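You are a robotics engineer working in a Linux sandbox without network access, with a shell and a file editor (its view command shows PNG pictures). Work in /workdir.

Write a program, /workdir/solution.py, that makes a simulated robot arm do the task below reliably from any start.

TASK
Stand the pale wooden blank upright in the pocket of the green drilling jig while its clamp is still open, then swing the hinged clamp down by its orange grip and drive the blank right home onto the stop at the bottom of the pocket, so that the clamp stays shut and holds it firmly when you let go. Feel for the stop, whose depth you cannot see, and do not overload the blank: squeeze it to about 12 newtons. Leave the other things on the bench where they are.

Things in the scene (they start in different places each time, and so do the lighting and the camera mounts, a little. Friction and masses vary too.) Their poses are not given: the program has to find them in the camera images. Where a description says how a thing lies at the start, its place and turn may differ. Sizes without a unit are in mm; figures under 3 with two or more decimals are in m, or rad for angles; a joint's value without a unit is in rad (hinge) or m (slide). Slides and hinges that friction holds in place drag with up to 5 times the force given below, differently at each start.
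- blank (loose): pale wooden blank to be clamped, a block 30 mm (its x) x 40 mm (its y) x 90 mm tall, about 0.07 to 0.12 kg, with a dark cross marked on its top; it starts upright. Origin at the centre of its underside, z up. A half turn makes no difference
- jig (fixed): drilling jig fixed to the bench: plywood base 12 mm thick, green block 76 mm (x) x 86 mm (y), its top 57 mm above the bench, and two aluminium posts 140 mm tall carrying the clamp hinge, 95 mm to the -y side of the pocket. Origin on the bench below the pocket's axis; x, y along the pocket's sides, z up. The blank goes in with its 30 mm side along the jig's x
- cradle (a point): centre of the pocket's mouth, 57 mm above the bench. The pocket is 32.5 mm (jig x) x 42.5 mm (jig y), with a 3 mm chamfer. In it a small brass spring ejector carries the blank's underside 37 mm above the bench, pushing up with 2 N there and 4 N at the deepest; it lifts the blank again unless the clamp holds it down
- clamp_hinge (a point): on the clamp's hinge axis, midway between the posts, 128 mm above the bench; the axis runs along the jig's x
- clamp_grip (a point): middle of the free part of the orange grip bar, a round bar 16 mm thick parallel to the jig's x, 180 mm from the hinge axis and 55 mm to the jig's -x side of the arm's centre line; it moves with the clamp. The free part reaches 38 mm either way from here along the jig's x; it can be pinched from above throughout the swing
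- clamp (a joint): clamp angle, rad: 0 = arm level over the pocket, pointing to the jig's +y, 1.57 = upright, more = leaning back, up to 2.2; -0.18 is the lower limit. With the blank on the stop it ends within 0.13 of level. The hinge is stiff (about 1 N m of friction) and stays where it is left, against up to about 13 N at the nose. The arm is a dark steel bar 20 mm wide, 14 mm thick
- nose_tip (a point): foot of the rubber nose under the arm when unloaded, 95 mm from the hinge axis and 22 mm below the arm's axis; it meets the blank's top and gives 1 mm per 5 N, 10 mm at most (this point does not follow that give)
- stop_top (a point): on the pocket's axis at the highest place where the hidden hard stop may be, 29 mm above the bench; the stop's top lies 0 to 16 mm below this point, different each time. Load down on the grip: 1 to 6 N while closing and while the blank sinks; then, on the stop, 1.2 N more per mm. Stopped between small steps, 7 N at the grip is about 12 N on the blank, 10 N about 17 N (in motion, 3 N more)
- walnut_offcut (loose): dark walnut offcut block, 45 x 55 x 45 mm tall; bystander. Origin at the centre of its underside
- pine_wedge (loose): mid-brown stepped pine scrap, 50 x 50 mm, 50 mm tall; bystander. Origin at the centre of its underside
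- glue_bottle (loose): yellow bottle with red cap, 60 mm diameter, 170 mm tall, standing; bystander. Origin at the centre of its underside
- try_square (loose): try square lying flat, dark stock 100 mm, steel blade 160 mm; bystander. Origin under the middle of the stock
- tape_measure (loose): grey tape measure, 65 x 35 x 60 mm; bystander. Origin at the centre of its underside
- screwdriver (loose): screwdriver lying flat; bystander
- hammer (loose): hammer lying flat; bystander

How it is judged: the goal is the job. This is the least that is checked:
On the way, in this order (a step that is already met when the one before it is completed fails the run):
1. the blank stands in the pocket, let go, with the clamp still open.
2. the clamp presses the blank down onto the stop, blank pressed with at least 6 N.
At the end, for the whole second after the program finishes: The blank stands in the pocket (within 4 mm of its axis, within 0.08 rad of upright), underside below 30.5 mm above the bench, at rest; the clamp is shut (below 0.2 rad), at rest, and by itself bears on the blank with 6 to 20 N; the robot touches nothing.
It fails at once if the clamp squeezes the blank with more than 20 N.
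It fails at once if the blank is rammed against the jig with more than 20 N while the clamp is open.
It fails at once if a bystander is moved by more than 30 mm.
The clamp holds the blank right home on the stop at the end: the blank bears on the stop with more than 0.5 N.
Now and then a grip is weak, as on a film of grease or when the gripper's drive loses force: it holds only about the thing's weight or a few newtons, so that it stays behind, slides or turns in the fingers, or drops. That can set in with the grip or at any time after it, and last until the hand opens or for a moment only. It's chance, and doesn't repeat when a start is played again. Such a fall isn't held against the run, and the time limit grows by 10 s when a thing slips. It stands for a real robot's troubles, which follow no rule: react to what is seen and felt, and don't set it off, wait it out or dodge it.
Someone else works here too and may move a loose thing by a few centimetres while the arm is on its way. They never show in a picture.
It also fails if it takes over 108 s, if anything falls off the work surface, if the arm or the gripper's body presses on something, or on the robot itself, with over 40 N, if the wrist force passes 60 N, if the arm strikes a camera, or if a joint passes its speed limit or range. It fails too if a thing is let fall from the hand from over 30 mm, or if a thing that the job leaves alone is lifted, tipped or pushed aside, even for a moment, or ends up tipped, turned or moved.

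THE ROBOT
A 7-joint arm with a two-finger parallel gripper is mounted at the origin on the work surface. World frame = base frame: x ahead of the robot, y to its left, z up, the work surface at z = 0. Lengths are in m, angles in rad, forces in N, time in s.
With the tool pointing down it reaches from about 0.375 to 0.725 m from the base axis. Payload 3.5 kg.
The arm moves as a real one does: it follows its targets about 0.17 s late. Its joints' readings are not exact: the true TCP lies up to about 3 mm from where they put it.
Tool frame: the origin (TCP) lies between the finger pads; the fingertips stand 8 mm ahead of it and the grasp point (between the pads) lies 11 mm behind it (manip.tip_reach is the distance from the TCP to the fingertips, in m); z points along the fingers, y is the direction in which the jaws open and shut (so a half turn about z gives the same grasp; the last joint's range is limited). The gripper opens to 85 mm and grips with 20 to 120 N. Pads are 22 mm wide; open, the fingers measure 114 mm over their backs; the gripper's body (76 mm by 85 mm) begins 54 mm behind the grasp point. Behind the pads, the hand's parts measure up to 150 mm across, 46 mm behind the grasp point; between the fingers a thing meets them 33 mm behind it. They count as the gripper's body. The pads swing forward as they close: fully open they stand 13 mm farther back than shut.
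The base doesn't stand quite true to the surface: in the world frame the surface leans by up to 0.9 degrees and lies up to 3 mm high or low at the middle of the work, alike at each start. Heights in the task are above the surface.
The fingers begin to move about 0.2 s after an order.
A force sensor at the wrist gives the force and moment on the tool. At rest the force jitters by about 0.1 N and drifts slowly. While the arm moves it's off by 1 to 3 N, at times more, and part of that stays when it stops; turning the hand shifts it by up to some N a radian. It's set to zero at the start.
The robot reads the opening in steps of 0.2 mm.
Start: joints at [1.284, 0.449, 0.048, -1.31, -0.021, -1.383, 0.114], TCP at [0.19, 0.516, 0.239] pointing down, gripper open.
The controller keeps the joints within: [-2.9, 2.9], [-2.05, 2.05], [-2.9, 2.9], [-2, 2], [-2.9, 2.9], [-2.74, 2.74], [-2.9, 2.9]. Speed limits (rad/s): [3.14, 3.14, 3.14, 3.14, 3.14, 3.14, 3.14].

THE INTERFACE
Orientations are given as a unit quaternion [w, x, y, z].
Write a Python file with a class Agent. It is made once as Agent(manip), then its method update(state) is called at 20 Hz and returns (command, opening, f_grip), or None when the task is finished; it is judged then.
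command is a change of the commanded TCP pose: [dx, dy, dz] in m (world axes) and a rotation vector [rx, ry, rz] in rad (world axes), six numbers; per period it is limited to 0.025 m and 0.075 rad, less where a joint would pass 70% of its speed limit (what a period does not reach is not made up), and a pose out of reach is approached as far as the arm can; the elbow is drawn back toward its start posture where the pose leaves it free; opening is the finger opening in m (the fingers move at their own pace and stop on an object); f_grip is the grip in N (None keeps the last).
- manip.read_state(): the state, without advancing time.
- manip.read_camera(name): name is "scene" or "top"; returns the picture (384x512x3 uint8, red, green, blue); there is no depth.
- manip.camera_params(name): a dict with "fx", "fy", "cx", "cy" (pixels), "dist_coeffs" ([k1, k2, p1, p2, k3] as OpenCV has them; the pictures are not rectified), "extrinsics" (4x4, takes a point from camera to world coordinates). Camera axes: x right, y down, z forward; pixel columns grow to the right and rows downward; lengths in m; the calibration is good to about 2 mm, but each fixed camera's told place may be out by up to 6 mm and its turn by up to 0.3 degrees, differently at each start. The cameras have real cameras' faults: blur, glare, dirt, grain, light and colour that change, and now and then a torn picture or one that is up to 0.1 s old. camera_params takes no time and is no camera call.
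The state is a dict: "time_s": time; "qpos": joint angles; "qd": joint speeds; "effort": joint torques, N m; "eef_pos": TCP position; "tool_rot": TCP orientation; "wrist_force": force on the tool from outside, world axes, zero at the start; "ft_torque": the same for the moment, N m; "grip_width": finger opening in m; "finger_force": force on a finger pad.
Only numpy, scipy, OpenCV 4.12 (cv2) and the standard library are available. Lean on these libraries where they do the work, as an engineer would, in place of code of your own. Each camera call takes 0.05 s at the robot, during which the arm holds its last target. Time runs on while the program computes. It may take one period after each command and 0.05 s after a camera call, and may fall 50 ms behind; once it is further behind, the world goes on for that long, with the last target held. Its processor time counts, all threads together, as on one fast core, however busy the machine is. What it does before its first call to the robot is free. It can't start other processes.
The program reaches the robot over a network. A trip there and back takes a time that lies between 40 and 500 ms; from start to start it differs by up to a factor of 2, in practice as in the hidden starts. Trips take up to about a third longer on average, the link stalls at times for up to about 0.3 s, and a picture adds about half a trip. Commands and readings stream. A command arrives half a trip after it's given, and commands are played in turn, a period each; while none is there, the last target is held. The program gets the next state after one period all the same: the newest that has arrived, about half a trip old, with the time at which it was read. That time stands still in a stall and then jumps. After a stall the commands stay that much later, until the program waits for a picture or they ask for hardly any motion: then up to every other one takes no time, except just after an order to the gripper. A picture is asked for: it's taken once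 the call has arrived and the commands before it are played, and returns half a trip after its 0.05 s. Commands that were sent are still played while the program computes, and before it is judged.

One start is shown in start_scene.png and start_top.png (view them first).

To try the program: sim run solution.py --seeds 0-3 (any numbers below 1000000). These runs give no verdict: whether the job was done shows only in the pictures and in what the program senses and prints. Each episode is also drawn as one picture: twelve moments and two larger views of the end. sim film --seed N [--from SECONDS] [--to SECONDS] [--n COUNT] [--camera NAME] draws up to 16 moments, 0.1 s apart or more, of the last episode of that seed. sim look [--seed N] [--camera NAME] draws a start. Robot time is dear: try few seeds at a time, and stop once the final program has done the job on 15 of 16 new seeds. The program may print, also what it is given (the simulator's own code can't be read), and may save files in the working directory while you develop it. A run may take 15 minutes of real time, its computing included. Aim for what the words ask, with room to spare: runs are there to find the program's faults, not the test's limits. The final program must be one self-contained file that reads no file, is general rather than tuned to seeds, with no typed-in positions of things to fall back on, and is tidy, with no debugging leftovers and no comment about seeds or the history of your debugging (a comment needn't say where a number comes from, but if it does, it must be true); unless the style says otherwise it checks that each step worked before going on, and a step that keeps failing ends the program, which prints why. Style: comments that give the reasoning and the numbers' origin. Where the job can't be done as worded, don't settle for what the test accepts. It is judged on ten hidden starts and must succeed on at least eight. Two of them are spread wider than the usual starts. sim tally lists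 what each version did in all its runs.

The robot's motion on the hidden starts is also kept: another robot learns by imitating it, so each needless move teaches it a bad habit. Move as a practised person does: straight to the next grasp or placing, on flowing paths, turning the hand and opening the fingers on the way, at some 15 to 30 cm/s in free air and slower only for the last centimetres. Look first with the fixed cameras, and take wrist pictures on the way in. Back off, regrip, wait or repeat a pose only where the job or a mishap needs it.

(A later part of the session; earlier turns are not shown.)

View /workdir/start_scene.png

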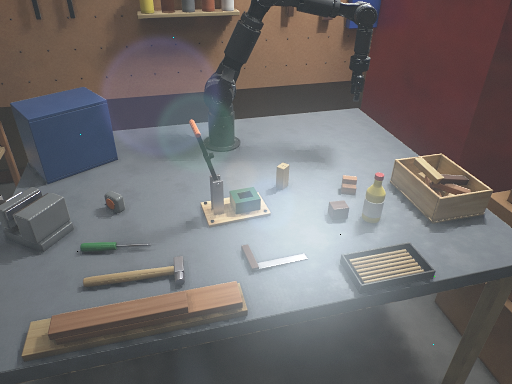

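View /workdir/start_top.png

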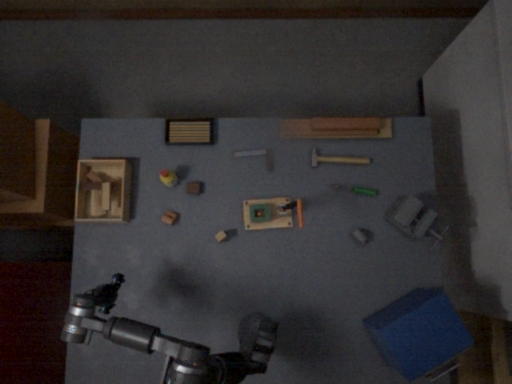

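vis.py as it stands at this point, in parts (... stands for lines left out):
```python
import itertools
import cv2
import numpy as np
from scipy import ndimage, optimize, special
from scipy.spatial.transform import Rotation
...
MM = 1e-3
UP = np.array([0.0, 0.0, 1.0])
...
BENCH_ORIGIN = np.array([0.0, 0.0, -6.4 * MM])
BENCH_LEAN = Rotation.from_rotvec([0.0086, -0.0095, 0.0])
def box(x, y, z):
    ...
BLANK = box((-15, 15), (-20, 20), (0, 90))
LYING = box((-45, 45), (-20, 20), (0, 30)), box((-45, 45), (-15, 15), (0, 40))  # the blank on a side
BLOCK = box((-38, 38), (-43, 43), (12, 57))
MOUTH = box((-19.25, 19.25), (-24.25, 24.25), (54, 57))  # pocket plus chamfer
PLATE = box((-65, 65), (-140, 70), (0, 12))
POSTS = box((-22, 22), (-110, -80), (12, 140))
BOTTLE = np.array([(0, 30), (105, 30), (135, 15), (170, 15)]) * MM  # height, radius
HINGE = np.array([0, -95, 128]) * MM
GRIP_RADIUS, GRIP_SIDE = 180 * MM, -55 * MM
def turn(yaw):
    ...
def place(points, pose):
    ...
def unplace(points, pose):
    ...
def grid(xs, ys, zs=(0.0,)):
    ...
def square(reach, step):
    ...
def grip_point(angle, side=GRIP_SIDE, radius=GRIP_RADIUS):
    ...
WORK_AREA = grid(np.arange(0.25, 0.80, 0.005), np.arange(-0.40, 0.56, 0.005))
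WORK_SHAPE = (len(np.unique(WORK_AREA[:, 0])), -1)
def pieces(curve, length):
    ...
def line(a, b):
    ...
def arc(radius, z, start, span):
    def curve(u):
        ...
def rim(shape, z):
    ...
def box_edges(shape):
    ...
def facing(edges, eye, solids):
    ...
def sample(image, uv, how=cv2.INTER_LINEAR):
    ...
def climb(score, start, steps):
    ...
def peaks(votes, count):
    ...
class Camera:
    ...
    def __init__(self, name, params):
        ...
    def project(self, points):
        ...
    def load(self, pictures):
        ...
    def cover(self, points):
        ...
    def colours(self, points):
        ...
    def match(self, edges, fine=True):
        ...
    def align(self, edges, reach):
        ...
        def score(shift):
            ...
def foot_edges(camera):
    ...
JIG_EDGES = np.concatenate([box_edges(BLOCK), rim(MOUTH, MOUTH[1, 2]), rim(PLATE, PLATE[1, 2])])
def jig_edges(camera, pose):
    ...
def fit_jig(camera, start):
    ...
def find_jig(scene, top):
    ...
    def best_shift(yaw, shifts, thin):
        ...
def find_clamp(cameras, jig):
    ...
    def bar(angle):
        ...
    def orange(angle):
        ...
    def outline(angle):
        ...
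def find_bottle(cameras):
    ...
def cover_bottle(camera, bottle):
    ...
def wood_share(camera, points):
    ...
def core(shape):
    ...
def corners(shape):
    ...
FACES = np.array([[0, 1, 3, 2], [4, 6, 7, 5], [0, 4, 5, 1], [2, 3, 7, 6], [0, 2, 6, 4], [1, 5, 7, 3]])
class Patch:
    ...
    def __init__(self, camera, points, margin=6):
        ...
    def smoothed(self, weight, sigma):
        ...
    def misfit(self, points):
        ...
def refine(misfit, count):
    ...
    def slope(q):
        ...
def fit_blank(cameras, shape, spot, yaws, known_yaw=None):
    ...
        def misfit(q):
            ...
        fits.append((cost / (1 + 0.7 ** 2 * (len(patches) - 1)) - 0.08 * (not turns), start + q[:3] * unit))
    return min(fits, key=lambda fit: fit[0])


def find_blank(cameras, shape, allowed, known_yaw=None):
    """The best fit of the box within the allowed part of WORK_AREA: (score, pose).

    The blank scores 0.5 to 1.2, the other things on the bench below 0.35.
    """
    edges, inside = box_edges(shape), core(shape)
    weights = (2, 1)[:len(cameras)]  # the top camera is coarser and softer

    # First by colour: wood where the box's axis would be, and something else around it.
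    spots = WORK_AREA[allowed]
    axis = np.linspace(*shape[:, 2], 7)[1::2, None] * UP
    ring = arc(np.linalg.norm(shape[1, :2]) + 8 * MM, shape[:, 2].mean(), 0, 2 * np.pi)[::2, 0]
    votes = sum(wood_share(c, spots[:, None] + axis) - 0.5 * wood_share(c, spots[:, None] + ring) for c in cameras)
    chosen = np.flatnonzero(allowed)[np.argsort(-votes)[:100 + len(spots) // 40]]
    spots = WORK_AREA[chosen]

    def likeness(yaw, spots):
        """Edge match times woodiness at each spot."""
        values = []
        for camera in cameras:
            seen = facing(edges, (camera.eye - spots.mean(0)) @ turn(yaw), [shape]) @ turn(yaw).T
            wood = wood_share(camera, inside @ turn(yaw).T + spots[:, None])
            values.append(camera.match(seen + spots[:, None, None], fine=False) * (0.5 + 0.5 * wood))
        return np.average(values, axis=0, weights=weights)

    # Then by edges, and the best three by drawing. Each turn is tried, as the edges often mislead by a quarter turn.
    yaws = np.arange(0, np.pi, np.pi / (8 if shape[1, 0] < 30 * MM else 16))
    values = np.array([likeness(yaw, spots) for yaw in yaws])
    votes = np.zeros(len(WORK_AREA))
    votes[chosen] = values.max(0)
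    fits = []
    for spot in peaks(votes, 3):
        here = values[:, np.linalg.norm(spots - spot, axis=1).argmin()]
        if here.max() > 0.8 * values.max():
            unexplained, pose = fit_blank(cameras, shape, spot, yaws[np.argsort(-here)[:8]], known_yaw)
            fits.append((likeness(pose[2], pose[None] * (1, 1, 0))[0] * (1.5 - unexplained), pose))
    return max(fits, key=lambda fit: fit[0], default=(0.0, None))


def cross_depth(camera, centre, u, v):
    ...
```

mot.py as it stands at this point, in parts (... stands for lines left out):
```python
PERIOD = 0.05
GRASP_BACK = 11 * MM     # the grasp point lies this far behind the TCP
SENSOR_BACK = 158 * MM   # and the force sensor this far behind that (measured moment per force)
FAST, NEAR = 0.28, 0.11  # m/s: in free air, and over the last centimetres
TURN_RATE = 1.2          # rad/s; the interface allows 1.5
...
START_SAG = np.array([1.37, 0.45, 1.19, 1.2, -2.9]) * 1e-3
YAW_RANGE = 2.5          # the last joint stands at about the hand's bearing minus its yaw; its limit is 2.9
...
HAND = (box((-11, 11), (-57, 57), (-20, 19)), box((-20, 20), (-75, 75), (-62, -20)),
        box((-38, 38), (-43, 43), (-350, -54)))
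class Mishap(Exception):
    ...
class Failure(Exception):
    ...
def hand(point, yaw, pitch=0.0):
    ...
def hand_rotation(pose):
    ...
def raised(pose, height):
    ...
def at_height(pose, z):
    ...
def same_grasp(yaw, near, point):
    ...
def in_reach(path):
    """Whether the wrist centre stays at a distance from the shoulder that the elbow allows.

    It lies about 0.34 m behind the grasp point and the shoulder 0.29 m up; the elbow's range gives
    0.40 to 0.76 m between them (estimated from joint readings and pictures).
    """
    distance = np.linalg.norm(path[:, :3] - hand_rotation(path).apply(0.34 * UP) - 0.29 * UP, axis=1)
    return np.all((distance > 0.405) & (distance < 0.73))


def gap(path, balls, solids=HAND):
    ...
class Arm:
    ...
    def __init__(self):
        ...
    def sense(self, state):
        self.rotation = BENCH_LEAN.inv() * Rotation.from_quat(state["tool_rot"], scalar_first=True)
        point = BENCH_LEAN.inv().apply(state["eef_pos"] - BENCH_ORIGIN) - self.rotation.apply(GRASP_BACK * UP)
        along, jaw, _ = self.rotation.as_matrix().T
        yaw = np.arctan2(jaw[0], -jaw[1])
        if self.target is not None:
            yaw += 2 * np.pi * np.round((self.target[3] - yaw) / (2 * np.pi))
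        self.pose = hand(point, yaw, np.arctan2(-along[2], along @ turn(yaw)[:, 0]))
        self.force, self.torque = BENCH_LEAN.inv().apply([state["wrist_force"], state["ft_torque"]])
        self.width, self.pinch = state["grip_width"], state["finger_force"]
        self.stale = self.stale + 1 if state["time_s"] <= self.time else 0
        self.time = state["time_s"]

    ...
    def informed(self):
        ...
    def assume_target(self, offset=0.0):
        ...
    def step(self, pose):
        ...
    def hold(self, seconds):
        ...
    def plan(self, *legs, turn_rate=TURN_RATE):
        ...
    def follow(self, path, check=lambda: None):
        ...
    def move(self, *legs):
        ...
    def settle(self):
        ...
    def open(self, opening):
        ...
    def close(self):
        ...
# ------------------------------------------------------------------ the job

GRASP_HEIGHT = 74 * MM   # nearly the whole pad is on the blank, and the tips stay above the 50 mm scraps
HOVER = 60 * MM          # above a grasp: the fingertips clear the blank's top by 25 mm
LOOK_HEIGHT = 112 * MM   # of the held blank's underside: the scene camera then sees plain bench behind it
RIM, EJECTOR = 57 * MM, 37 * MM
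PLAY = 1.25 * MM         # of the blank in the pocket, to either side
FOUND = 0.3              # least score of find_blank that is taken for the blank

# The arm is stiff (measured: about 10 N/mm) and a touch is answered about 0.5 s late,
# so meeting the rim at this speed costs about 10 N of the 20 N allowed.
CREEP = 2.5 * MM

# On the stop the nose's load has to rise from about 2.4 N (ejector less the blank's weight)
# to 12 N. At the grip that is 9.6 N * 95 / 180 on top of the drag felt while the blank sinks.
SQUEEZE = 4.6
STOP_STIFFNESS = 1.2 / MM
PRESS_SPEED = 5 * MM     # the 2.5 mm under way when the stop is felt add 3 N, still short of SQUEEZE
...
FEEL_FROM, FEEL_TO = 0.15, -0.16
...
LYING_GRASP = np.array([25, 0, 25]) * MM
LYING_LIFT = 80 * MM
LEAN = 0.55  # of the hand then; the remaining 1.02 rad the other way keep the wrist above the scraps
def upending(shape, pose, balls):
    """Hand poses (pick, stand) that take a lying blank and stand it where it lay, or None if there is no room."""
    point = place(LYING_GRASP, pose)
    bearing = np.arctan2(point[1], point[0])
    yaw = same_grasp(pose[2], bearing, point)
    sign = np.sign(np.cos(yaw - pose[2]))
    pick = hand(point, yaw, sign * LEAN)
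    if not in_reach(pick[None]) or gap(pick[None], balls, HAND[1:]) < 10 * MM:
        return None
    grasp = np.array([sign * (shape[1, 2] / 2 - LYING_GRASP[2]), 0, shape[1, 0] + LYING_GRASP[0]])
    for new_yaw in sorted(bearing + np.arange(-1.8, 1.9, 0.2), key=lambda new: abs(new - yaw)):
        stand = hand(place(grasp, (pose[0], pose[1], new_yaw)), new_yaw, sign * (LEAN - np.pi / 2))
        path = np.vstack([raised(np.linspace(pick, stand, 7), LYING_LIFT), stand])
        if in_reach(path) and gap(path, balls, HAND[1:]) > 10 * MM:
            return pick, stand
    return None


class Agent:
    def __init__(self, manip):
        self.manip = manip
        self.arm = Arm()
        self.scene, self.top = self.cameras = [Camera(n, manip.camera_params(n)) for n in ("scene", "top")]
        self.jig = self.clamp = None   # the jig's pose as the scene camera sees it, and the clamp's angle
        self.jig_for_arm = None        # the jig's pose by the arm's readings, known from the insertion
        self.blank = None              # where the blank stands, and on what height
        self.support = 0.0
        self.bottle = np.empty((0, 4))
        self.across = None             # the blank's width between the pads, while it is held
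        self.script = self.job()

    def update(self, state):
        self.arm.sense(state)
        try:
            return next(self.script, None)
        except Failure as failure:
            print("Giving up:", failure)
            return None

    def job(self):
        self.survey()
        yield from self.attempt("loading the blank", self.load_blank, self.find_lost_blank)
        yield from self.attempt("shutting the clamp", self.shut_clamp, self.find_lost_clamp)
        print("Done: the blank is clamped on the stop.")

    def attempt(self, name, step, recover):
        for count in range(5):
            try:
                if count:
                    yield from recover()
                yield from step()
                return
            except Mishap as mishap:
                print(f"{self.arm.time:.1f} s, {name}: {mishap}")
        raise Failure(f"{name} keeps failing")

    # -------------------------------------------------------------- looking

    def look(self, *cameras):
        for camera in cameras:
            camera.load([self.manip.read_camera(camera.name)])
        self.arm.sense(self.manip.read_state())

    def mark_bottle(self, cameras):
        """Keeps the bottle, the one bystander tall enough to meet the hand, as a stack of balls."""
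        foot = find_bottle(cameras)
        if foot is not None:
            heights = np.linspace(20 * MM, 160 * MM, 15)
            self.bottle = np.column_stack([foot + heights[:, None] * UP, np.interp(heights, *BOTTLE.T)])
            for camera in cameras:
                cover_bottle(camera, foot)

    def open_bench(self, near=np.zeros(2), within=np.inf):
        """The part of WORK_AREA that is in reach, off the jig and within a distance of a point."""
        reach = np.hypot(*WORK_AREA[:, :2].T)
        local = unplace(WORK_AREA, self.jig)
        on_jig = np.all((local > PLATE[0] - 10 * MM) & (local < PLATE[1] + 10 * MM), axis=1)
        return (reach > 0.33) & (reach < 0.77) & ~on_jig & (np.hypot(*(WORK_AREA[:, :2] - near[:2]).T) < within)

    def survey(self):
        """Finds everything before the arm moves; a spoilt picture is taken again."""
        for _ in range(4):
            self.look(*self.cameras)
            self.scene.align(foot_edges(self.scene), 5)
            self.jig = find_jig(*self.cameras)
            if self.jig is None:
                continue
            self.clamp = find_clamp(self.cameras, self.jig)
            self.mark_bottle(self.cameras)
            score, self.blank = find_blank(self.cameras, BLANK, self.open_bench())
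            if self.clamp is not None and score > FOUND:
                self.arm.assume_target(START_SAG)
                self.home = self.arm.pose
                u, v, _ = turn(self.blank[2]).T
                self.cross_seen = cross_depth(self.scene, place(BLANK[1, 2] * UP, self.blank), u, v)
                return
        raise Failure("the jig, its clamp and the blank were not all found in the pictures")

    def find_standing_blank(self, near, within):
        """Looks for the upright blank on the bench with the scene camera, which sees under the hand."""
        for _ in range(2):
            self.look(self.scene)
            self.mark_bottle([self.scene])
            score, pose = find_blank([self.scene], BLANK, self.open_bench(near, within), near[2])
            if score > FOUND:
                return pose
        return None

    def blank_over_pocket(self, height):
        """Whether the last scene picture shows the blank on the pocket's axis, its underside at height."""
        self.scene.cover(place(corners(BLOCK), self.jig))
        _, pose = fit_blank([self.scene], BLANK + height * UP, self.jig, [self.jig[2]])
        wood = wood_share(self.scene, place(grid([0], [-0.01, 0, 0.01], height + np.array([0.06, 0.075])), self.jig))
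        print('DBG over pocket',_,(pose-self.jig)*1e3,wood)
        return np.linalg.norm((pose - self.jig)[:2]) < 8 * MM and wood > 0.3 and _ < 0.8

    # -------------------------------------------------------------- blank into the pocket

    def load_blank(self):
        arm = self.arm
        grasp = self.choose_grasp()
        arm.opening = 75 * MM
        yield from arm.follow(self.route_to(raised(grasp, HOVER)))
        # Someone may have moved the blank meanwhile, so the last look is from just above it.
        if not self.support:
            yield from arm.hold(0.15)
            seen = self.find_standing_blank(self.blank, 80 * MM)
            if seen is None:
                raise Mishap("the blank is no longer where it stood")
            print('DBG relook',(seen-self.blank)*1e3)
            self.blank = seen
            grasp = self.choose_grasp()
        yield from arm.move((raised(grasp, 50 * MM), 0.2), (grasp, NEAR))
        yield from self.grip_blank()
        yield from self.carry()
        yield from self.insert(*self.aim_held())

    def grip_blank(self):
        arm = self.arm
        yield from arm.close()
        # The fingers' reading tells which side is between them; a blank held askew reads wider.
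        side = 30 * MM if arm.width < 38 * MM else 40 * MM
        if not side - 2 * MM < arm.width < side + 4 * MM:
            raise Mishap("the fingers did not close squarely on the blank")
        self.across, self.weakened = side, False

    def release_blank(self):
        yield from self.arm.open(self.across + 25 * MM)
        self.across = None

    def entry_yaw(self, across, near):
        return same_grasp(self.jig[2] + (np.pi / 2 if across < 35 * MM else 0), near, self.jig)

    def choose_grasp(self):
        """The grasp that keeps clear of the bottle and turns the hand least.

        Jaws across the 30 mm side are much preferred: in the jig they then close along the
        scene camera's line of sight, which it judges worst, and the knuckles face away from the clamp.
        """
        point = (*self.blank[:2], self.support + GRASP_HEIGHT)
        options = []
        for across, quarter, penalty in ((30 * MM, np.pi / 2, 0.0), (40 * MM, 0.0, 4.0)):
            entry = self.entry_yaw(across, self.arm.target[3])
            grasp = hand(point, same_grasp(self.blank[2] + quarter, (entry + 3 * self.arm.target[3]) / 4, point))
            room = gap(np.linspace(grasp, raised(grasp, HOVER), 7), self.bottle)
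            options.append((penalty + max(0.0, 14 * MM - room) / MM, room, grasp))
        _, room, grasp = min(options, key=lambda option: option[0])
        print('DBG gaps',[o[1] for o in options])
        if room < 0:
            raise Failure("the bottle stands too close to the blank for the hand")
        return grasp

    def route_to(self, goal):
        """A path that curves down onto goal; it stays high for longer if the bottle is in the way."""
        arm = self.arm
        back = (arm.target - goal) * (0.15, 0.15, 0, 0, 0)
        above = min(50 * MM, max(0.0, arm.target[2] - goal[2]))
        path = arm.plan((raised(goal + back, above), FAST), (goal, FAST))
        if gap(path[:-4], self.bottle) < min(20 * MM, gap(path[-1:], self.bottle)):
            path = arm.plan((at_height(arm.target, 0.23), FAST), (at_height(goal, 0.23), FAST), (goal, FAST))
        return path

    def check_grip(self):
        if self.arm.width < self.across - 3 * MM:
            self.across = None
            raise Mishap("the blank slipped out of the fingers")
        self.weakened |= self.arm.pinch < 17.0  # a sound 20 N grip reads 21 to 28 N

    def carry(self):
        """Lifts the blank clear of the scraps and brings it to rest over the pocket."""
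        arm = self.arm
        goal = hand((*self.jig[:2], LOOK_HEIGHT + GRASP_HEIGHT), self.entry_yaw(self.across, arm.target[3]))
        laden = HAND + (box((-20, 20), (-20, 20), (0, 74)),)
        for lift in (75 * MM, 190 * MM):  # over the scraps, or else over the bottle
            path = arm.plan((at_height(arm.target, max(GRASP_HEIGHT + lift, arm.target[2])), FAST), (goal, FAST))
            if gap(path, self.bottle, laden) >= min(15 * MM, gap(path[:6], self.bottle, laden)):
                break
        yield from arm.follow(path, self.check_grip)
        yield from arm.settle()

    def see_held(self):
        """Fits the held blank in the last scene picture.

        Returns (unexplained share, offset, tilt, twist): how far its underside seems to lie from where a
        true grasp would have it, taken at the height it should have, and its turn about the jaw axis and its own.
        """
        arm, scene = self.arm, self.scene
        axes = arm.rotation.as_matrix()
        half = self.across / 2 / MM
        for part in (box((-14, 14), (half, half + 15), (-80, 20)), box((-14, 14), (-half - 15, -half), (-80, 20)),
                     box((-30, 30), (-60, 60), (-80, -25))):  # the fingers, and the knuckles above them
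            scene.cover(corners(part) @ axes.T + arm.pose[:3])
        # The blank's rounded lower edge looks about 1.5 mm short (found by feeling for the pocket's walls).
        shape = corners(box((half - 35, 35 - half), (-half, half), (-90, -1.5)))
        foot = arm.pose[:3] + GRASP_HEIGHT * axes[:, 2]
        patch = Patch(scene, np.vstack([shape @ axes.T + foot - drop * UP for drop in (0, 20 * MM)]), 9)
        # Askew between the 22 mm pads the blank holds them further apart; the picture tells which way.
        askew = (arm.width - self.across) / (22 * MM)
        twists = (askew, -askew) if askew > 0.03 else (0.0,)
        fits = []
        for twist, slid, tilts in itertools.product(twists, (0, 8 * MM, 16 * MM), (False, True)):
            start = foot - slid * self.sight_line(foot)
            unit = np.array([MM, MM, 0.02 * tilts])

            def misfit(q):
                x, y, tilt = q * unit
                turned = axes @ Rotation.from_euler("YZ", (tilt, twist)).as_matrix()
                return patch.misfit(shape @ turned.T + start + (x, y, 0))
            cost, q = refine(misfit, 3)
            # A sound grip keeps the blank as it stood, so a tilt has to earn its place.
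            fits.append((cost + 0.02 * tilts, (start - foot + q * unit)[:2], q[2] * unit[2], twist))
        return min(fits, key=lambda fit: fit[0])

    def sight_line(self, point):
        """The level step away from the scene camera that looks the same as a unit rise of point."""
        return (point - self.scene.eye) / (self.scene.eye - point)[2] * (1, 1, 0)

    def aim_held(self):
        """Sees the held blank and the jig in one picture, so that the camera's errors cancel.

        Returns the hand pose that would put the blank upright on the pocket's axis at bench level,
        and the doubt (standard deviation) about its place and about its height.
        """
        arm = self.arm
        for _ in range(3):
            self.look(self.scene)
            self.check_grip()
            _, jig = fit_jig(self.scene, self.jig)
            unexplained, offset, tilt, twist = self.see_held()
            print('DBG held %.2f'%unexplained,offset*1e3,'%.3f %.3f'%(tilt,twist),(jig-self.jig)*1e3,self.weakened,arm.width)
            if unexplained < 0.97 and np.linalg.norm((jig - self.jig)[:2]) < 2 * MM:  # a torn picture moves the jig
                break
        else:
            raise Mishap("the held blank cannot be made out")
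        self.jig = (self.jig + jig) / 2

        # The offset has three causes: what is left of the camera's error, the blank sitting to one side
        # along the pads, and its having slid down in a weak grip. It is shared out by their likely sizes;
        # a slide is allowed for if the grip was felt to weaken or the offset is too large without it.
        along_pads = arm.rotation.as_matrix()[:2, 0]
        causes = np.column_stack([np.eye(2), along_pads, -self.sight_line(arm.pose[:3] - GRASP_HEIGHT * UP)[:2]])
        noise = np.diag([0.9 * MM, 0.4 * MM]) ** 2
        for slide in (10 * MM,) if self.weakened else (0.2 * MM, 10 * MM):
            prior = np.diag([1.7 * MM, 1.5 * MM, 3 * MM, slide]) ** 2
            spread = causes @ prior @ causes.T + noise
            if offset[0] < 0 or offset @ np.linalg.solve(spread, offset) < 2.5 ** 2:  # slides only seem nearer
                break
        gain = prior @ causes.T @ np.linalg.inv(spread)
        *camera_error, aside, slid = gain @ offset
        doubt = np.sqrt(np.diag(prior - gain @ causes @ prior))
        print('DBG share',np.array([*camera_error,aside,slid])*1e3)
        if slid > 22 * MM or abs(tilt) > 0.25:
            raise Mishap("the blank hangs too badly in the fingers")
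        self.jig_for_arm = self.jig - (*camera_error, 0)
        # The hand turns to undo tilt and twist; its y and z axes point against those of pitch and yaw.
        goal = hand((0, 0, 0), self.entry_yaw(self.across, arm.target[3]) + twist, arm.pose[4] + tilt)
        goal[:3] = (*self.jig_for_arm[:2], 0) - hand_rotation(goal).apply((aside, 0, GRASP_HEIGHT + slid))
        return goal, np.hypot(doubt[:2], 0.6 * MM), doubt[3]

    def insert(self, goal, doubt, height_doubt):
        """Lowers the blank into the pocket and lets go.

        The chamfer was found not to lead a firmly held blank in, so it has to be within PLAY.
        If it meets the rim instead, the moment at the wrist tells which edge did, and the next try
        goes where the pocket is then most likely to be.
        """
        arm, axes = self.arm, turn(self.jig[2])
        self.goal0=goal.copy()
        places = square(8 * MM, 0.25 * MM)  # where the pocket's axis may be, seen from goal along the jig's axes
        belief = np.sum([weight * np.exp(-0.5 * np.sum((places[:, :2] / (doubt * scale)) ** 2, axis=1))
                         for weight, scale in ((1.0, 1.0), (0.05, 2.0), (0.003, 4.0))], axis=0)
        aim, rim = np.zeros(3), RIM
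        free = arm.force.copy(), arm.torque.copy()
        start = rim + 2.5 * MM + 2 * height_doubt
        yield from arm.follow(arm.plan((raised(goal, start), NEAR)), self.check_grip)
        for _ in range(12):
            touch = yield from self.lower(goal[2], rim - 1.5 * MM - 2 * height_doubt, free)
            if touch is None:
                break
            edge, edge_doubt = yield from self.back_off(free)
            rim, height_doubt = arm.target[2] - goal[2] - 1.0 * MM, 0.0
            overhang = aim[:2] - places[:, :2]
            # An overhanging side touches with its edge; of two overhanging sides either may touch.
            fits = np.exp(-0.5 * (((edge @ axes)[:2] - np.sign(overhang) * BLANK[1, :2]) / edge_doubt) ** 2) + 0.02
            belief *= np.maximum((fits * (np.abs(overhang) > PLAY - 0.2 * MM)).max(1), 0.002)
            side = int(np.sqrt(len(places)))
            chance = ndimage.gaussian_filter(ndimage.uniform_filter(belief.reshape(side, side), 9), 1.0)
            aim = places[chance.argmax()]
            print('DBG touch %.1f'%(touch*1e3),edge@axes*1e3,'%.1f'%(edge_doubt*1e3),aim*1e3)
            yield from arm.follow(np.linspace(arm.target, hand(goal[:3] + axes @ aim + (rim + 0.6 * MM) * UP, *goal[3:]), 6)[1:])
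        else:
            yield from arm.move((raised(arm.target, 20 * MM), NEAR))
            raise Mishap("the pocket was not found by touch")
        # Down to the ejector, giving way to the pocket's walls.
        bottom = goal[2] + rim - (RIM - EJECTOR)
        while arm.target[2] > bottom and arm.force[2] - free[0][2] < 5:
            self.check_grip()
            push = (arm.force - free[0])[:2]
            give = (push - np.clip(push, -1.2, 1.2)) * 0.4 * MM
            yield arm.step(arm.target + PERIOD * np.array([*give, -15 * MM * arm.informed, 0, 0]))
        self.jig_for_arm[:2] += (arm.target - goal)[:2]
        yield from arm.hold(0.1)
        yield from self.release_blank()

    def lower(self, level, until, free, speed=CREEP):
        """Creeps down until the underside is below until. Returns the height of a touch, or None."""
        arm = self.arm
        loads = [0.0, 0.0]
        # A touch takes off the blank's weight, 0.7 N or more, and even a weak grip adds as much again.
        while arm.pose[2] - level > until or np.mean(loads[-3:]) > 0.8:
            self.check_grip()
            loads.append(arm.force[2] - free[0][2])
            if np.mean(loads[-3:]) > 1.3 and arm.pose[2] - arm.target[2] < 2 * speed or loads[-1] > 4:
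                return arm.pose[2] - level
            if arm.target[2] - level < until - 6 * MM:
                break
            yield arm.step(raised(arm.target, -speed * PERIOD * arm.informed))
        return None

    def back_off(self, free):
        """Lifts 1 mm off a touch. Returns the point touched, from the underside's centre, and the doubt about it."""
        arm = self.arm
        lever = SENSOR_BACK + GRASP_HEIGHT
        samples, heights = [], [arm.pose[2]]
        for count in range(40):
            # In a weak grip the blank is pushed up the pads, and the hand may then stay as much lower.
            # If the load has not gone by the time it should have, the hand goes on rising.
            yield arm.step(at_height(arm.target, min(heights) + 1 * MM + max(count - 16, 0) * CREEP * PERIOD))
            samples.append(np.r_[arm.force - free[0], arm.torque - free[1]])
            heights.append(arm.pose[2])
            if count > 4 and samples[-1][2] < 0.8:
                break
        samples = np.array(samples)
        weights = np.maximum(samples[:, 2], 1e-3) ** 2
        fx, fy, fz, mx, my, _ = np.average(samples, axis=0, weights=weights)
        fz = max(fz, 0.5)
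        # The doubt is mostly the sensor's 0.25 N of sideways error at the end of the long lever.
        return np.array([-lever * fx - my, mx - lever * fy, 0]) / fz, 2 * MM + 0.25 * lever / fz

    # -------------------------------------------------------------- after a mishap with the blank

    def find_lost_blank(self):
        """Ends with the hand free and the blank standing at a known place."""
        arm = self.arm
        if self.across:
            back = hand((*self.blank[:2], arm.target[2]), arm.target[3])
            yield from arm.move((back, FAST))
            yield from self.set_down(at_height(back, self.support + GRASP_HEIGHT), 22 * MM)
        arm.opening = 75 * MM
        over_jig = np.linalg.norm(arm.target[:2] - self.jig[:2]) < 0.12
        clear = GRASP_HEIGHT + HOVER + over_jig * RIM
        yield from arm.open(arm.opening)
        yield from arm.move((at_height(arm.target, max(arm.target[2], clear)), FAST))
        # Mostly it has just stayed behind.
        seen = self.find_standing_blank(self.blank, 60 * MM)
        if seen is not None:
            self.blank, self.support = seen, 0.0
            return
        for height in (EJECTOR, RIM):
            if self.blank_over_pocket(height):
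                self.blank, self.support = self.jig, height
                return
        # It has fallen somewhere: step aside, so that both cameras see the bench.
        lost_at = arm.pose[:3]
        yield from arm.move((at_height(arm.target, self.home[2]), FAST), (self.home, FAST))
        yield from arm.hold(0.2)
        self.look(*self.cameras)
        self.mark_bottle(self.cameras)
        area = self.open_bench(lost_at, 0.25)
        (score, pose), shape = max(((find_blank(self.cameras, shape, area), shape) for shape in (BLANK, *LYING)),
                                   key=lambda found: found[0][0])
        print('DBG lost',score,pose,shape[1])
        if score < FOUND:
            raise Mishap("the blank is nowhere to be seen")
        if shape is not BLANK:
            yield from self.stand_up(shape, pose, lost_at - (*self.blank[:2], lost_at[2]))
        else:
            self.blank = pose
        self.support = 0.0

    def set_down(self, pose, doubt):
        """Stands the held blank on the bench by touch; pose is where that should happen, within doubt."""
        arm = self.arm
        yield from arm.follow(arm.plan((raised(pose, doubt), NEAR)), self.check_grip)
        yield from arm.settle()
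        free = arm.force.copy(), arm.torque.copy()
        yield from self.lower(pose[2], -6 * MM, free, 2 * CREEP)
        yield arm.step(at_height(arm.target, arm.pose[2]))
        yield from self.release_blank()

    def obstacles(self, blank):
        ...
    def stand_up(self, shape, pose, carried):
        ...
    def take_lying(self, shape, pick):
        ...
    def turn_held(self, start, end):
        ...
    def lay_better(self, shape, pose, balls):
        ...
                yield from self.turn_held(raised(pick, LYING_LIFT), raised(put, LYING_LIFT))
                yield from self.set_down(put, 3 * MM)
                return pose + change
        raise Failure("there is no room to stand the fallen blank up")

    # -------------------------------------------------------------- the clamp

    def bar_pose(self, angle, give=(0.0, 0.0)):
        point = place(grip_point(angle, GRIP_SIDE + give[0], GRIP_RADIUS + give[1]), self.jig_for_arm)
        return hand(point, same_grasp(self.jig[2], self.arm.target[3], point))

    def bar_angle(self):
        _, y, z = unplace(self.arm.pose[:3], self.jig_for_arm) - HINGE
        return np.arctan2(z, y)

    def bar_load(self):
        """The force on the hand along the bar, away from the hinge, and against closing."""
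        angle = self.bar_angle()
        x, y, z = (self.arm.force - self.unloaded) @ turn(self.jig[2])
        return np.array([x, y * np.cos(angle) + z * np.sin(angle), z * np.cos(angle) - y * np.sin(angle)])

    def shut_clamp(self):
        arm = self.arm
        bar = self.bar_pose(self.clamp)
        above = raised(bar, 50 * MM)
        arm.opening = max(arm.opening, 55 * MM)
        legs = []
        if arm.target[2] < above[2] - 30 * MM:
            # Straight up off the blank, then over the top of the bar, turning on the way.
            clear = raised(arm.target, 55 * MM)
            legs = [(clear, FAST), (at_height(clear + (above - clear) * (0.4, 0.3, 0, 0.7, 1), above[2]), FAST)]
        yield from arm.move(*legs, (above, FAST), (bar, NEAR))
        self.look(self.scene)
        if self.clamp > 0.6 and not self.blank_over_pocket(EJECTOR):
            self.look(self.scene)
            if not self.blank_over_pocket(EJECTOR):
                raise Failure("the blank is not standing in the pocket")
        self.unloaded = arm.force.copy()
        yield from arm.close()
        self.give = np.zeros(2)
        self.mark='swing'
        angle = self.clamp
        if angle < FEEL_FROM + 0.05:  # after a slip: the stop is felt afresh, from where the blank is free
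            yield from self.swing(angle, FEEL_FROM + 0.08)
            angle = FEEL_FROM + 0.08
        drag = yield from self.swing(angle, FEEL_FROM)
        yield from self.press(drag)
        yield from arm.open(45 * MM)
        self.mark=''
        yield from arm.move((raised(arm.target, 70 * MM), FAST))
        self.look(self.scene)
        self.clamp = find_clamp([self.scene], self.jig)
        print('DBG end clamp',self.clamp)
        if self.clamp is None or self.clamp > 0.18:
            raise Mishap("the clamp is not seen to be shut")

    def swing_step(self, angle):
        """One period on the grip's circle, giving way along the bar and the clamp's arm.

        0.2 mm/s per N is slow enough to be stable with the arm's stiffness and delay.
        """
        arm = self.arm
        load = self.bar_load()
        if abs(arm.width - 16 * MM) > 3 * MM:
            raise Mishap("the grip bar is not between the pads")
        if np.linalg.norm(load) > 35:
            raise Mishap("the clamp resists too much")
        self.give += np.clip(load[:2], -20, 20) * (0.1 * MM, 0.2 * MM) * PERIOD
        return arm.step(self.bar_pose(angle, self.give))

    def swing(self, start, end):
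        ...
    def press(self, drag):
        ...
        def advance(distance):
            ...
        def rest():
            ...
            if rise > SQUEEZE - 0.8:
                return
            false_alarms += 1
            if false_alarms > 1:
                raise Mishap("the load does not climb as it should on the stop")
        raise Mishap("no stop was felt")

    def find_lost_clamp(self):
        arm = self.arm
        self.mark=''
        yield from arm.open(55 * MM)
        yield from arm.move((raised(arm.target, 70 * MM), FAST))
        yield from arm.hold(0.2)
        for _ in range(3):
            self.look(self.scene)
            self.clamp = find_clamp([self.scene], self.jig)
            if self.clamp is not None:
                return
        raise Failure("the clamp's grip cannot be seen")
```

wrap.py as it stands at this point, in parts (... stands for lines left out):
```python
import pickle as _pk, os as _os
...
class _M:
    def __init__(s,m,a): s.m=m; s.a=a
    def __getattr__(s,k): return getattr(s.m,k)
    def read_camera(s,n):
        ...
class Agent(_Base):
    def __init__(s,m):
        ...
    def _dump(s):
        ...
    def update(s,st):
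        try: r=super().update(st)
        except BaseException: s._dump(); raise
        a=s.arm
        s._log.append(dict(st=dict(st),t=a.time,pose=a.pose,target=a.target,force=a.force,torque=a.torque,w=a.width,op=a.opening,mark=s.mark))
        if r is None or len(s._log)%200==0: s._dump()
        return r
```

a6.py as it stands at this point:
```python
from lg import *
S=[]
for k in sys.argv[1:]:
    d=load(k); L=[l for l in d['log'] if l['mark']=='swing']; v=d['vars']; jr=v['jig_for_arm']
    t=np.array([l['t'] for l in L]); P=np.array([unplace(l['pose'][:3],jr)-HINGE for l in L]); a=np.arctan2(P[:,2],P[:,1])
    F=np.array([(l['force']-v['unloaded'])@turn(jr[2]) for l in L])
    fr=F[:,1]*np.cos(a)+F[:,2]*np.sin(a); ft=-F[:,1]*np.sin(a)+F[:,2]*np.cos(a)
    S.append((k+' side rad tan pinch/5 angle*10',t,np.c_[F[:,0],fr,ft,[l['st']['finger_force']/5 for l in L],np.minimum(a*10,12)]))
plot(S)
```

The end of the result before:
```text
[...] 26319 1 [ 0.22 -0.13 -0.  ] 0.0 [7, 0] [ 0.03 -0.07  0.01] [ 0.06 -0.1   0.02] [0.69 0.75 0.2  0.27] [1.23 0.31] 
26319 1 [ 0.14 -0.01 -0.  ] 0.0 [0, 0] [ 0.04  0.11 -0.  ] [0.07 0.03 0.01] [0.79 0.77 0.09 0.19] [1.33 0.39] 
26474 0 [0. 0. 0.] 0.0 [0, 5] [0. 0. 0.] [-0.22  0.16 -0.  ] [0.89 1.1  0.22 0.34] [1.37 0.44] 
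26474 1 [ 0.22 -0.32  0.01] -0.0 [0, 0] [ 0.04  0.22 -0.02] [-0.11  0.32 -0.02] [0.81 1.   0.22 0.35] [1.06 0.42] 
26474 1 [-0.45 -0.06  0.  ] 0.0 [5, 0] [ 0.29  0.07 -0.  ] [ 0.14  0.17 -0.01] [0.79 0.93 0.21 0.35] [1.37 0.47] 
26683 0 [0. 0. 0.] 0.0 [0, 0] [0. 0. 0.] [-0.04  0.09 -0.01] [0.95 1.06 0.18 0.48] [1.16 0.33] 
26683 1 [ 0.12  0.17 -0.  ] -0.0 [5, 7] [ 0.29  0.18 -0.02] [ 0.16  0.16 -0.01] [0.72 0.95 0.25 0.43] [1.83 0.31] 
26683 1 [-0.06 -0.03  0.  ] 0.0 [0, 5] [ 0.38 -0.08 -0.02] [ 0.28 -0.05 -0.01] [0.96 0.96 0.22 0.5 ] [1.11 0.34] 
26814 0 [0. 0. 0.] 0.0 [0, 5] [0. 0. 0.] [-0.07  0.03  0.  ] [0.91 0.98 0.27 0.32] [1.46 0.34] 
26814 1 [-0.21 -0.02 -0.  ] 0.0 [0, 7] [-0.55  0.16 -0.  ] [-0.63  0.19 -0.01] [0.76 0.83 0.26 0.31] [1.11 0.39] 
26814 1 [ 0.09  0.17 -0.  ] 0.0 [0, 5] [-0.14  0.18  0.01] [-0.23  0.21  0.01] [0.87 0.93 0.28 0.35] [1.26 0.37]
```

```bash
cd /workdir; python3 - <<'E'
def rep(a,b,n=1):
    global s
    assert s.count(a)==n,(a,s.count(a))
    s=s.replace(a,b)
def cut(a,b,new):
    global s
    i=s.index(a); j=s.index(b,i); s=s[:i]+new+s[j:]
s=open('vis.py').read()
rep("The blank scores 0.5 to 1.2, the other things on the bench below 0.35.","With both cameras the blank scores 0.45 to 1.1 and the other things on the bench at most 0.36.")
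open('vis.py','w').write(s)
s=open('mot.py').read()
rep("distance < 0.73)","distance < 0.745)")
cut("FOUND = 0.3","\n\n# The arm is stiff",'''# Least scores of find_blank: where the blank must be the best match, and where it may be out of sight.
FOUND, FOUND_SURELY = 0.3, 0.4''')
cut("        self.jig = self.clamp = None","        self.script =",'''        self.home = None               # the start pose, where the arm hides nothing from the cameras
        self.jig = None                # the jig's pose as the scene camera sees it
        self.jig_for_arm = None        # and by the arm's readings, which the insertion refines
        self.clamp = None              # the clamp's angle when last seen
        self.bottle = np.empty((0, 4))
        self.blank = None              # the blank's pose where it last stood
        self.support = 0.0             # and the height it stood on
        self.cross_seen = 0.0          # how clearly its cross shows in this light
        self.across = None             # its width between the pads, while it is held
        self.weakened = False          # whether this grip was felt to weaken
        self.unloaded = None           # wrist force and moment just before a contact
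        self.give = np.zeros(2)        # how far the hand has given way along the bar and the clamp's arm
''')
rep("                self.home = self.arm.pose\n","                self.home, self.jig_for_arm = self.arm.pose, self.jig.copy()\n")
cut("    def blank_over_pocket","    # -------------------------------------------------------------- blank into",'''    def blank_over_pocket(self, height):
        """The blank's pose if the last scene picture has it over the pocket with its underside at height, else None."""
        self.scene.cover(place(corners(BLOCK), self.jig))
        unexplained, pose = fit_blank([self.scene], BLANK + height * UP, self.jig, [self.jig[2]])
        upper_part = place(grid([0], [-10 * MM, 0, 10 * MM], [height + 60 * MM, height + 75 * MM]), pose)
        print('DBG over pocket',unexplained,(pose-self.jig)*1e3,wood_share(self.scene, upper_part))
        # A blank on the rim, 20 mm higher than one in the pocket, would seem over 20 mm further away.
        if unexplained < 0.85 and wood_share(self.scene, upper_part) > 0.3 and np.hypot(*(pose - self.jig)[:2]) < 9 * MM:
            return pose
        return None

''')
cut("    def load_blank","    def grip_blank",'''    def load_blank(self):
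        """Ends with the blank seen in the pocket and the open hand round the clamp's grip bar."""
        arm = self.arm
        if self.support != EJECTOR:
            yield from self.pick_blank()
            yield from self.carry()
            yield from self.insert(*self.aim_held())
        yield from self.reach_bar()
        for _ in range(2):
            self.look(self.scene)
            if self.blank_over_pocket(EJECTOR) is not None:
                return
        above = raised(arm.target, 50 * MM)
        yield from arm.move((above, FAST), (hand((*self.jig[:2], above[2]), above[3]), FAST))
        raise Mishap("the blank is not standing in the pocket")

    def pick_blank(self):
        arm = self.arm
        grasp = self.choose_grasp()
        arm.opening = 75 * MM
        path = self.route_to(raised(grasp, HOVER))
        yield from arm.follow(path)
        yield from arm.hold(0.15) if in_reach(path) else arm.settle()
        # Someone may have moved the blank meanwhile, so the last look is from just above it.
        if not self.support:
            seen = self.find_standing_blank(80 * MM)
            if seen is None:
                raise Mishap("the blank is no longer where it stood")
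            print('DBG relook',(seen-self.blank)*1e3)
            self.blank = seen
            grasp = self.choose_grasp()
        yield from arm.move((raised(grasp, 50 * MM), 0.2), (grasp, NEAR))
        yield from self.grip_blank()

''')
rep("def find_standing_blank(self, near, within):","def find_standing_blank(self, within):")
rep("Looks for the upright blank on the bench with","Looks for the upright blank near where it stood with")
rep("self.open_bench(near, within), near[2])","self.open_bench(self.blank, within), self.blank[2])")
# insertion
rep("        free = arm.force.copy(), arm.torque.copy()\n        start = rim + 2.5 * MM + 2 * height_doubt\n        yield from arm.follow(arm.plan((raised(goal, start), NEAR)), self.check_grip)\n",
"        self.unloaded = arm.wrench\n        yield from arm.follow(arm.plan((raised(goal, RIM + 2.5 * MM + 2 * height_doubt), NEAR)), self.check_grip)\n")
rep("touch = yield from self.lower(goal[2], rim - 1.5 * MM - 2 * height_doubt, free)\n            if touch is None:",
    "inside = min(rim, RIM - 2 * height_doubt) - 1.5 * MM\n            touched = yield from self.lower(goal[2] + inside)\n            if not touched:")
rep("self.back_off(free)","self.back_off()")
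rep("rim, height_doubt = arm.target[2] - goal[2] - 1.0 * MM, 0.0","rim = arm.target[2] - goal[2] - 1 * MM")
rep("(touch*1e3)","(rim*1e3)")
rep("arm.force[2] - free[0][2] < 5:","self.load()[2] < 5:")
rep("push = (arm.force - free[0])[:2]","push = self.load()[:2]")
cut("    def lower(","    # -------------------------------------------------------------- after a mishap",'''    def load(self):
        """Force and moment on the hand from the present contact."""
        return self.arm.wrench - self.unloaded

    def lower(self, until, speed=CREEP):
        """Creeps down until the hand is below a height. Returns whether the blank touched something first."""
        arm = self.arm
        loads = [0.0, 0.0]
        # A touch takes off the blank's weight, 0.7 N or more, and even a weak grip adds as much again.
        # The sensor is only that good once the arm has caught up from the fast move before.
        while (arm.pose[2] > until or np.mean(loads[-3:]) > 0.8) and arm.target[2] > until - 6 * MM:
            self.check_grip()
            loads.append(self.load()[2])
            creeping = arm.pose[2] - arm.target[2] < 2 * speed
            if np.mean(loads[-3:]) > (1.3 if creeping else 4.0):
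                return True
            yield arm.step(raised(arm.target, -speed * PERIOD * arm.informed))
        return False

    def back_off(self):
        """Lifts 1 mm off a touch. Returns the point touched, from the underside's centre, and the doubt about it."""
        arm = self.arm
        loads, heights = [], [arm.pose[2]]
        for count in range(40):
            # In a weak grip the blank is pushed up the pads, and the hand may then stay as much lower.
            # If the load has not gone by the time it should have, the hand goes on rising.
            yield arm.step(at_height(arm.target, min(heights) + 1 * MM + max(count - 16, 0) * CREEP * PERIOD))
            loads.append(self.load())
            heights.append(arm.pose[2])
            if count > 4 and loads[-1][2] < 0.8:
                break
        else:  # it was the sensor's zero that had moved
            self.unloaded = arm.wrench
        loads = np.array(loads)
        fx, fy, fz, mx, my, _ = np.average(loads, axis=0, weights=np.maximum(loads[:, 2], 1e-3) ** 2)
        fz, lever = max(fz, 0.5), SENSOR_BACK + GRASP_HEIGHT
        # The doubt is mostly the sensor's 0.25 N of sideways error at the end of the long lever.
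        return np.array([-lever * fx - my, mx - lever * fy, 0]) / fz, 2 * MM + 0.25 * lever / fz

''')
rep('''        self.force, self.torque = BENCH_LEAN.inv().apply([state["wrist_force"], state["ft_torque"]])''','''        self.wrench = BENCH_LEAN.inv().apply([state["wrist_force"], state["ft_torque"]]).ravel()''')
rep("        free = arm.force.copy(), arm.torque.copy()\n        yield from self.lower(pose[2], -6 * MM, free, 2 * CREEP)","        self.unloaded = arm.wrench\n        yield from self.lower(pose[2] - 6 * MM, 2 * CREEP)  # the bench may take more than the jig")
cut("        # Mostly it has just stayed behind.","        # It has fallen somewhere",'''        # Mostly it has just stayed behind.
        seen = self.find_standing_blank(20 * MM)
        if seen is not None and np.hypot(*(seen - self.blank)[:2]) < 15 * MM:
            self.blank, self.support = seen, 0.0
            return
        for height in (EJECTOR, RIM):
            seen = self.blank_over_pocket(height)
            if seen is not None:
                self.blank, self.support = seen, height
                return
''')
rep("        if score < FOUND:\n","        if score < FOUND_SURELY:\n")
rep("        lost_at = arm.pose[:3]\n","        lost_at = arm.pose[:3] if np.linalg.norm(arm.pose[:3] - self.home[:3]) > 0.05 else self.jig * (1, 1, 0)\n")
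rep("self.open_bench(lost_at, 0.25)","self.open_bench(lost_at, 0.25) | self.open_bench(self.blank, 0.12)")
# clamp
cut("    def bar_pose","    def bar_angle",'''    def bar_pose(self, angle, pitch):
        point = place(grip_point(angle, GRIP_SIDE + self.give[0], GRIP_RADIUS + self.give[1]), self.jig_for_arm)
        return hand(point, same_grasp(self.jig[2], self.arm.target[3], point), pitch)

''')
rep("(self.arm.force - self.unloaded) @","self.load()[:3] @")
cut("    def shut_clamp","        self.mark='swing'",'''    def reach_bar(self):
        """Brings the open hand down round the grip bar."""
        arm = self.arm
        self.give = np.zeros(2)
        # The hand stays upright unless the swing would take the arm to the edge of its reach.
        for pitch in (0.0, -0.08, 0.08, -0.16, 0.16, -0.24, 0.24):
            swing = np.array([self.bar_pose(angle, pitch) for angle in np.linspace(self.clamp, FEEL_TO, 12)])
            if in_reach(np.vstack([swing, raised(swing[:4], 50 * MM)])):
                break
        else:
            raise Failure("the clamp's swing is out of reach")
        bar, above = swing[0], raised(swing[0], 50 * MM)
        print('DBG pitch',pitch)
        arm.opening = max(arm.opening, 55 * MM)
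        legs = []
        if arm.target[2] < above[2] - 30 * MM:
            # Straight up off the blank, then over the top of the bar, turning on the way.
            clear = raised(arm.target, 55 * MM)
            legs = [(clear, FAST), (at_height(clear + (above - clear) * (0.4, 0.3, 0, 0.7, 1), above[2]), FAST)]
        yield from arm.move(*legs, (above, FAST), (bar, NEAR))

    def shut_clamp(self):
        arm = self.arm
        self.unloaded = arm.wrench
        yield from arm.close()
''')
rep("self.bar_pose(angle, self.give)","self.bar_pose(angle, arm.target[4])")
cut("        self.look(self.scene)\n        self.clamp = find_clamp([self.scene], self.jig)\n        print('DBG end","            raise Mishap(\"the clamp is not seen","""        self.see_clamp()
        print('DBG end clamp',self.clamp)
        if self.clamp > 0.18:  # on the highest stop it ends at 0.13
""")
s=s[:s.index("    def find_lost_clamp")]+'''    def see_clamp(self):
        for _ in range(3):
            self.look(self.scene)
            self.clamp = find_clamp([self.scene], self.jig)
            if self.clamp is not None:
                return
        raise Failure("the clamp's grip cannot be seen")

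    def regrip_clamp(self):
        """Lets go, sees where the clamp has stayed, and comes down round its bar again."""
        arm = self.arm
        self.mark=''
        yield from arm.open(55 * MM)
        yield from arm.move((raised(arm.target, 55 * MM), FAST))
        yield from arm.settle()
        self.see_clamp()
        yield from self.reach_bar()
        yield from arm.settle()
'''
rep("self.find_lost_clamp","self.regrip_clamp")
rep("        yield from arm.move((raised(arm.target, 70 * MM), FAST))\n        self.see","        yield from arm.move((raised(arm.target, 70 * MM), FAST))\n        self.see")
open('mot.py','w').write(s)
s=open('wrap.py').read().replace("force=a.force,torque=a.torque","force=a.wrench[:3],torque=a.wrench[3:]"); open('wrap.py','w').write(s)
E
sed -i "s/v\['unloaded'\]/v['unloaded'][:3]/" a6.py
cat vis.py mot.py wrap.py > dev.py; sim run dev.py --seeds 100,102,105,8,108,109,110,111 | grep -v "gaps\|drawn"
```

```text
seed 100: ran (29.21 s, 0.79 s of it while the program computed)
  peaks (forces smoothed over 0.04 s; joint_speed as a share of its limit): {'wrist_N': 17.43, 'joint_speed': 0.35}
  printed:
    log 32712_155440
    DBG relook [ 0.037 -0.716  0.   ]
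    DBG held 0.75 [-1.068 -1.677] 0.000 0.000 [ 0.278 -0.206  3.023] False 0.02992
    DBG share [-0.516 -0.264 -1.452 -0.008]
    DBG touch 59.1 [ 17.531 -29.796   0.   ] 11.1 [-0.5   1.75  0.  ]
    DBG pitch 0.0
    DBG over pocket 0.40858743369242123 [ -1.603   1.017 -28.945] 0.9374512
    DBG drag 6.325805014105631
    DBG level 7.27 rise 4.06 squeezed 3.43 angle 0.122 t 25.3
    DBG level 7.27 rise 4.55 squeezed 3.97 angle 0.119 t 26.3
    DBG end clamp 0.09199999999999983
    Done: the blank is clamped on the stop.
seed 102: ran (31.99 s, 0.76 s of it while the program computed)
  peaks (forces smoothed over 0.04 s; joint_speed as a share of its limit): {'wrist_N': 18.01, 'joint_speed': 0.46}; upsets: ['blank was moved 26 mm at 2.4 s']
  printed:
    log 32710_155320
    DBG relook [-25.276   8.501   0.   ]
    DBG held 0.72 [-2.62   5.915] 0.000 0.000 [-0.127 -0.071  1.132] False 0.029744
    DBG share [-2.371  1.339  4.501 -0.055]
    DBG touch 58.0 [14.92   6.299  0.   ] 9.1 [-1.75 -0.25  0.  ]
    DBG pitch 0.0
    DBG over pocket 0.2793910350405737 [-1.283 -1.243  4.069] 1.0
    DBG drag 6.7979492575200595
    DBG level 7.52 rise 3.50 squeezed 2.99 angle 0.054 t 28.2
    DBG level 7.52 rise 4.90 squeezed 3.77 angle 0.049 t 29.2
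    DBG end clamp 0.1119999999999998
    Done: the blank is clamped on the stop.
seed 105: ran (28.07 s, 1.23 s of it while the program computed)
  peaks (forces smoothed over 0.04 s; joint_speed as a share of its limit): {'wrist_N': 14.39, 'joint_speed': 0.35}; upsets: ['blank was moved 29 mm at 3.0 s']
  printed:
    log 32713_152637
    DBG relook [22.135 19.225  0.   ]
    DBG held 0.76 [-4.133 -1.431] 0.000 0.000 [0. 0. 0.] False 0.029744
    DBG share [-3.181 -0.294 -1.139 -0.052]
    DBG pitch 0.0
    DBG over pocket 0.3458545592380994 [-0.931  0.16  28.499] 0.99962026
    DBG drag 7.255539120730133
    DBG level 7.66 rise 3.63 squeezed 3.16 angle 0.065 t 24.4
    DBG level 7.66 rise 4.36 squeezed 3.71 angle 0.062 t 25.2
    DBG end clamp 0.11599999999999983
    Done: the blank is clamped on the stop.
seed 8: ran (108.22 s, 4.53 s of it while the program computed)
  peaks (forces smoothed over 0.04 s; joint_speed as a share of its limit): {'wrist_N': 29.95, 'joint_speed': 0.57}; upsets: ['blank was moved 16 mm at 3.0 s']
  printed:
    log 32714_155702
    DBG relook [ 8.215 13.552  0.   ]
    DBG held 0.67 [-3.086 -0.846] 0.000 0.000 [-0.08   0.066  0.073] False 0.039776
    DBG share [-0.647 -0.428 -2.279 -0.009]
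    DBG pitch -0.08
    DBG over pocket 1.1028838931833773 [-36.56   12.851  90.072] 0.0
    DBG over pocket 1.1056049552416618 [-39.562  13.463  95.82 ] 0.0
    17.2 s, loading the blank: the blank is not standing in the pocket
    DBG over pocket 1.0974701294194416 [-36.768  12.981 124.018] 0.0
    DBG over pocket 1.09762737964319 [-23.17    9.158 162.672] 0.0
    DBG lost 0.48072869832332465 [ 0.504 -0.003  0.274] [0.045 0.02  0.03 ]
    DBG cross 0.109497964 0.7140345277000895
    DBG stand [0.498 0.004 0.025 0.274 0.55 ] [ 0.47  -0.012  0.07   1.208 -1.021]
    DBG cross top 0.13227344 0.075520635
    DBG relook [-10.192   3.971   0.   ]
    DBG held 1.24 [1.394 3.556] 0.000 0.000 [-0.008 -0.047  1.791] True 0.029744
    DBG held 1.28 [0.935 3.405] 0.000 0.000 [-0.047  0.     0.492] True 0.029744
    DBG held 1.28 [0.784 3.478] 0.000 0.000 [ 0.001  0.006 -0.789] True 0.029744
    55.9 s, loading the blank: the held blank cannot be made out
    DBG relook [-3.688  1.327  0.   ]
    DBG held 0.76 [10.511  1.667] 0.000 -0.038 [-0.077  0.122 -0.704] False 0.040832
    DBG share [0.967 2.237 4.5   3.587]
    DBG touch 53.6 [15.546 -7.405  0.   ] 12.0 [-2.  0.  0.]
    DBG touch 52.7 [21.04 -6.24  0.  ] 17.0 [-0.75  2.    0.  ]
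    DBG touch 52.7 [13.109 -0.091  0.   ] 16.0 [-4.  0.  0.]
    DBG touch 52.7 [  6.348 -16.248   0.   ] 16.9 [-3.  2.  0.]
    DBG touch 52.7 [ 14.087 -13.796   0.   ] 11.0 [-5.25  1.75  0.  ]
    DBG touch 52.6 [ 10.6   -12.731   0.   ] 17.9 [-3.  4.  0.]
    DBG touch 52.7 [28.738  1.711  0.   ] 12.4 [-7.5   0.25  0.  ]
    DBG touch 52.7 [-62.239 -37.96    0.   ] 45.5 [-5.25  4.    0.  ]
    DBG pitch 0.0
    DBG over pocket 0.2653903810426368 [-0.479  0.008 63.724] 1.0
    DBG drag 6.834461348384322
    DBG level 7.52 rise 3.21 squeezed 2.39 angle -0.018 t 104.5
    DBG level 7.52 rise 4.68 squeezed 3.24 angle -0.023 t 105.4
    DBG end clamp 0.031999999999999855
    Done: the blank is clamped on the stop.
seed 108: ran (29.62 s, 0.92 s of it while the program computed)
  peaks (forces smoothed over 0.04 s; joint_speed as a share of its limit): {'wrist_N': 14.47, 'joint_speed': 0.44}; upsets: ['blank was moved 27 mm at 2.6 s']
  printed:
    log 1373_153711
    DBG relook [-16.12  -21.331   0.   ]
    DBG held 0.63 [-3.057 -2.953] 0.000 0.000 [ 0.384  0.053 -2.747] False 0.029744
    DBG share [-2.155 -0.466 -2.476 -0.044]
    DBG pitch 0.0
    DBG over pocket 0.31082120994209506 [-2.426  0.338 42.632] 1.0
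    DBG drag 6.755254428273972
    DBG level 7.98 rise 3.87 squeezed 2.44 angle -0.017 t 25.9
    DBG level 7.98 rise 4.51 squeezed 2.92 angle -0.020 t 26.8
    DBG end clamp 0.03999999999999985
    Done: the blank is clamped on the stop.
seed 109: ran (33.68 s, 0.94 s of it while the program computed)
  peaks (forces smoothed over 0.04 s; joint_speed as a share of its limit): {'wrist_N': 15.5, 'joint_speed': 0.34}
  printed:
    log 1376_153986
    DBG relook [-0.169 -0.032  0.   ]
    DBG held 0.56 [-0.465 -0.964] 0.000 0.000 [-0.046 -0.066  1.692] False 0.029744
    DBG share [-0.298 -0.173 -0.783 -0.005]
    DBG pitch 0.0
    DBG over pocket 0.21232768943979485 [-0.578  0.09   3.63 ] 1.0
    DBG drag 7.438106889823397
    DBG level 8.09 rise 4.77 squeezed 3.19 angle -0.077 t 30.7
    DBG end clamp -0.04000000000000011
    Done: the blank is clamped on the stop.
seed 110: ran (35.15 s, 1.2 s of it while the program computed)
  peaks (forces smoothed over 0.04 s; joint_speed as a share of its limit): {'wrist_N': 13.27, 'joint_speed': 0.16}
  printed:
    log 1652_152020
    DBG relook [-0.104 -0.202  0.   ]
    DBG held 0.77 [ 0.012 -1.516] 0.000 0.000 [0.078 0.036 1.071] False 0.039776
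    DBG share [ 0.002 -1.411 -0.004  0.011]
    DBG touch 56.1 [12.071 -5.726  0.   ] 15.9 [-2.  0.  0.]
    DBG pitch -0.08
    DBG over pocket 0.37878860360582955 [ 0.232 -0.314 28.764] 0.97414833
    DBG drag 6.5557886575292645
    DBG level 9.15 rise 3.65 squeezed 2.82 angle -0.080 t 31.4
    DBG level 9.15 rise 4.28 squeezed 3.43 angle -0.084 t 32.3
    DBG end clamp -0.032000000000000105
    Done: the blank is clamped on the stop.
seed 111: ran (30.25 s, 0.96 s of it while the program computed)
  peaks (forces smoothed over 0.04 s; joint_speed as a share of its limit): {'wrist_N': 13.95, 'joint_speed': 0.56}
  printed:
    log 2523_153524
    DBG relook [-0.218 -0.258  0.   ]
    DBG held 0.72 [-4.144 -3.451] 0.000 0.000 [-0.001  0.106 -0.377] False 0.02992
    DBG share [-3.349 -0.89   2.529 -0.067]
    DBG touch 55.5 [12.734 -1.764  0.   ] 9.6 [-2.  0.  0.]
    DBG pitch 0.0
    DBG over pocket 0.269889544913926 [-1.261 -0.289  3.868] 1.0
    DBG drag 7.882160338349977
    DBG level 7.78 rise 4.07 squeezed 3.20 angle 0.033 t 26.4
    DBG level 7.78 rise 4.63 squeezed 3.50 angle 0.032 t 27.2
    DBG end clamp 0.09599999999999984
    Done: the blank is clamped on the stop.
8 run
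```

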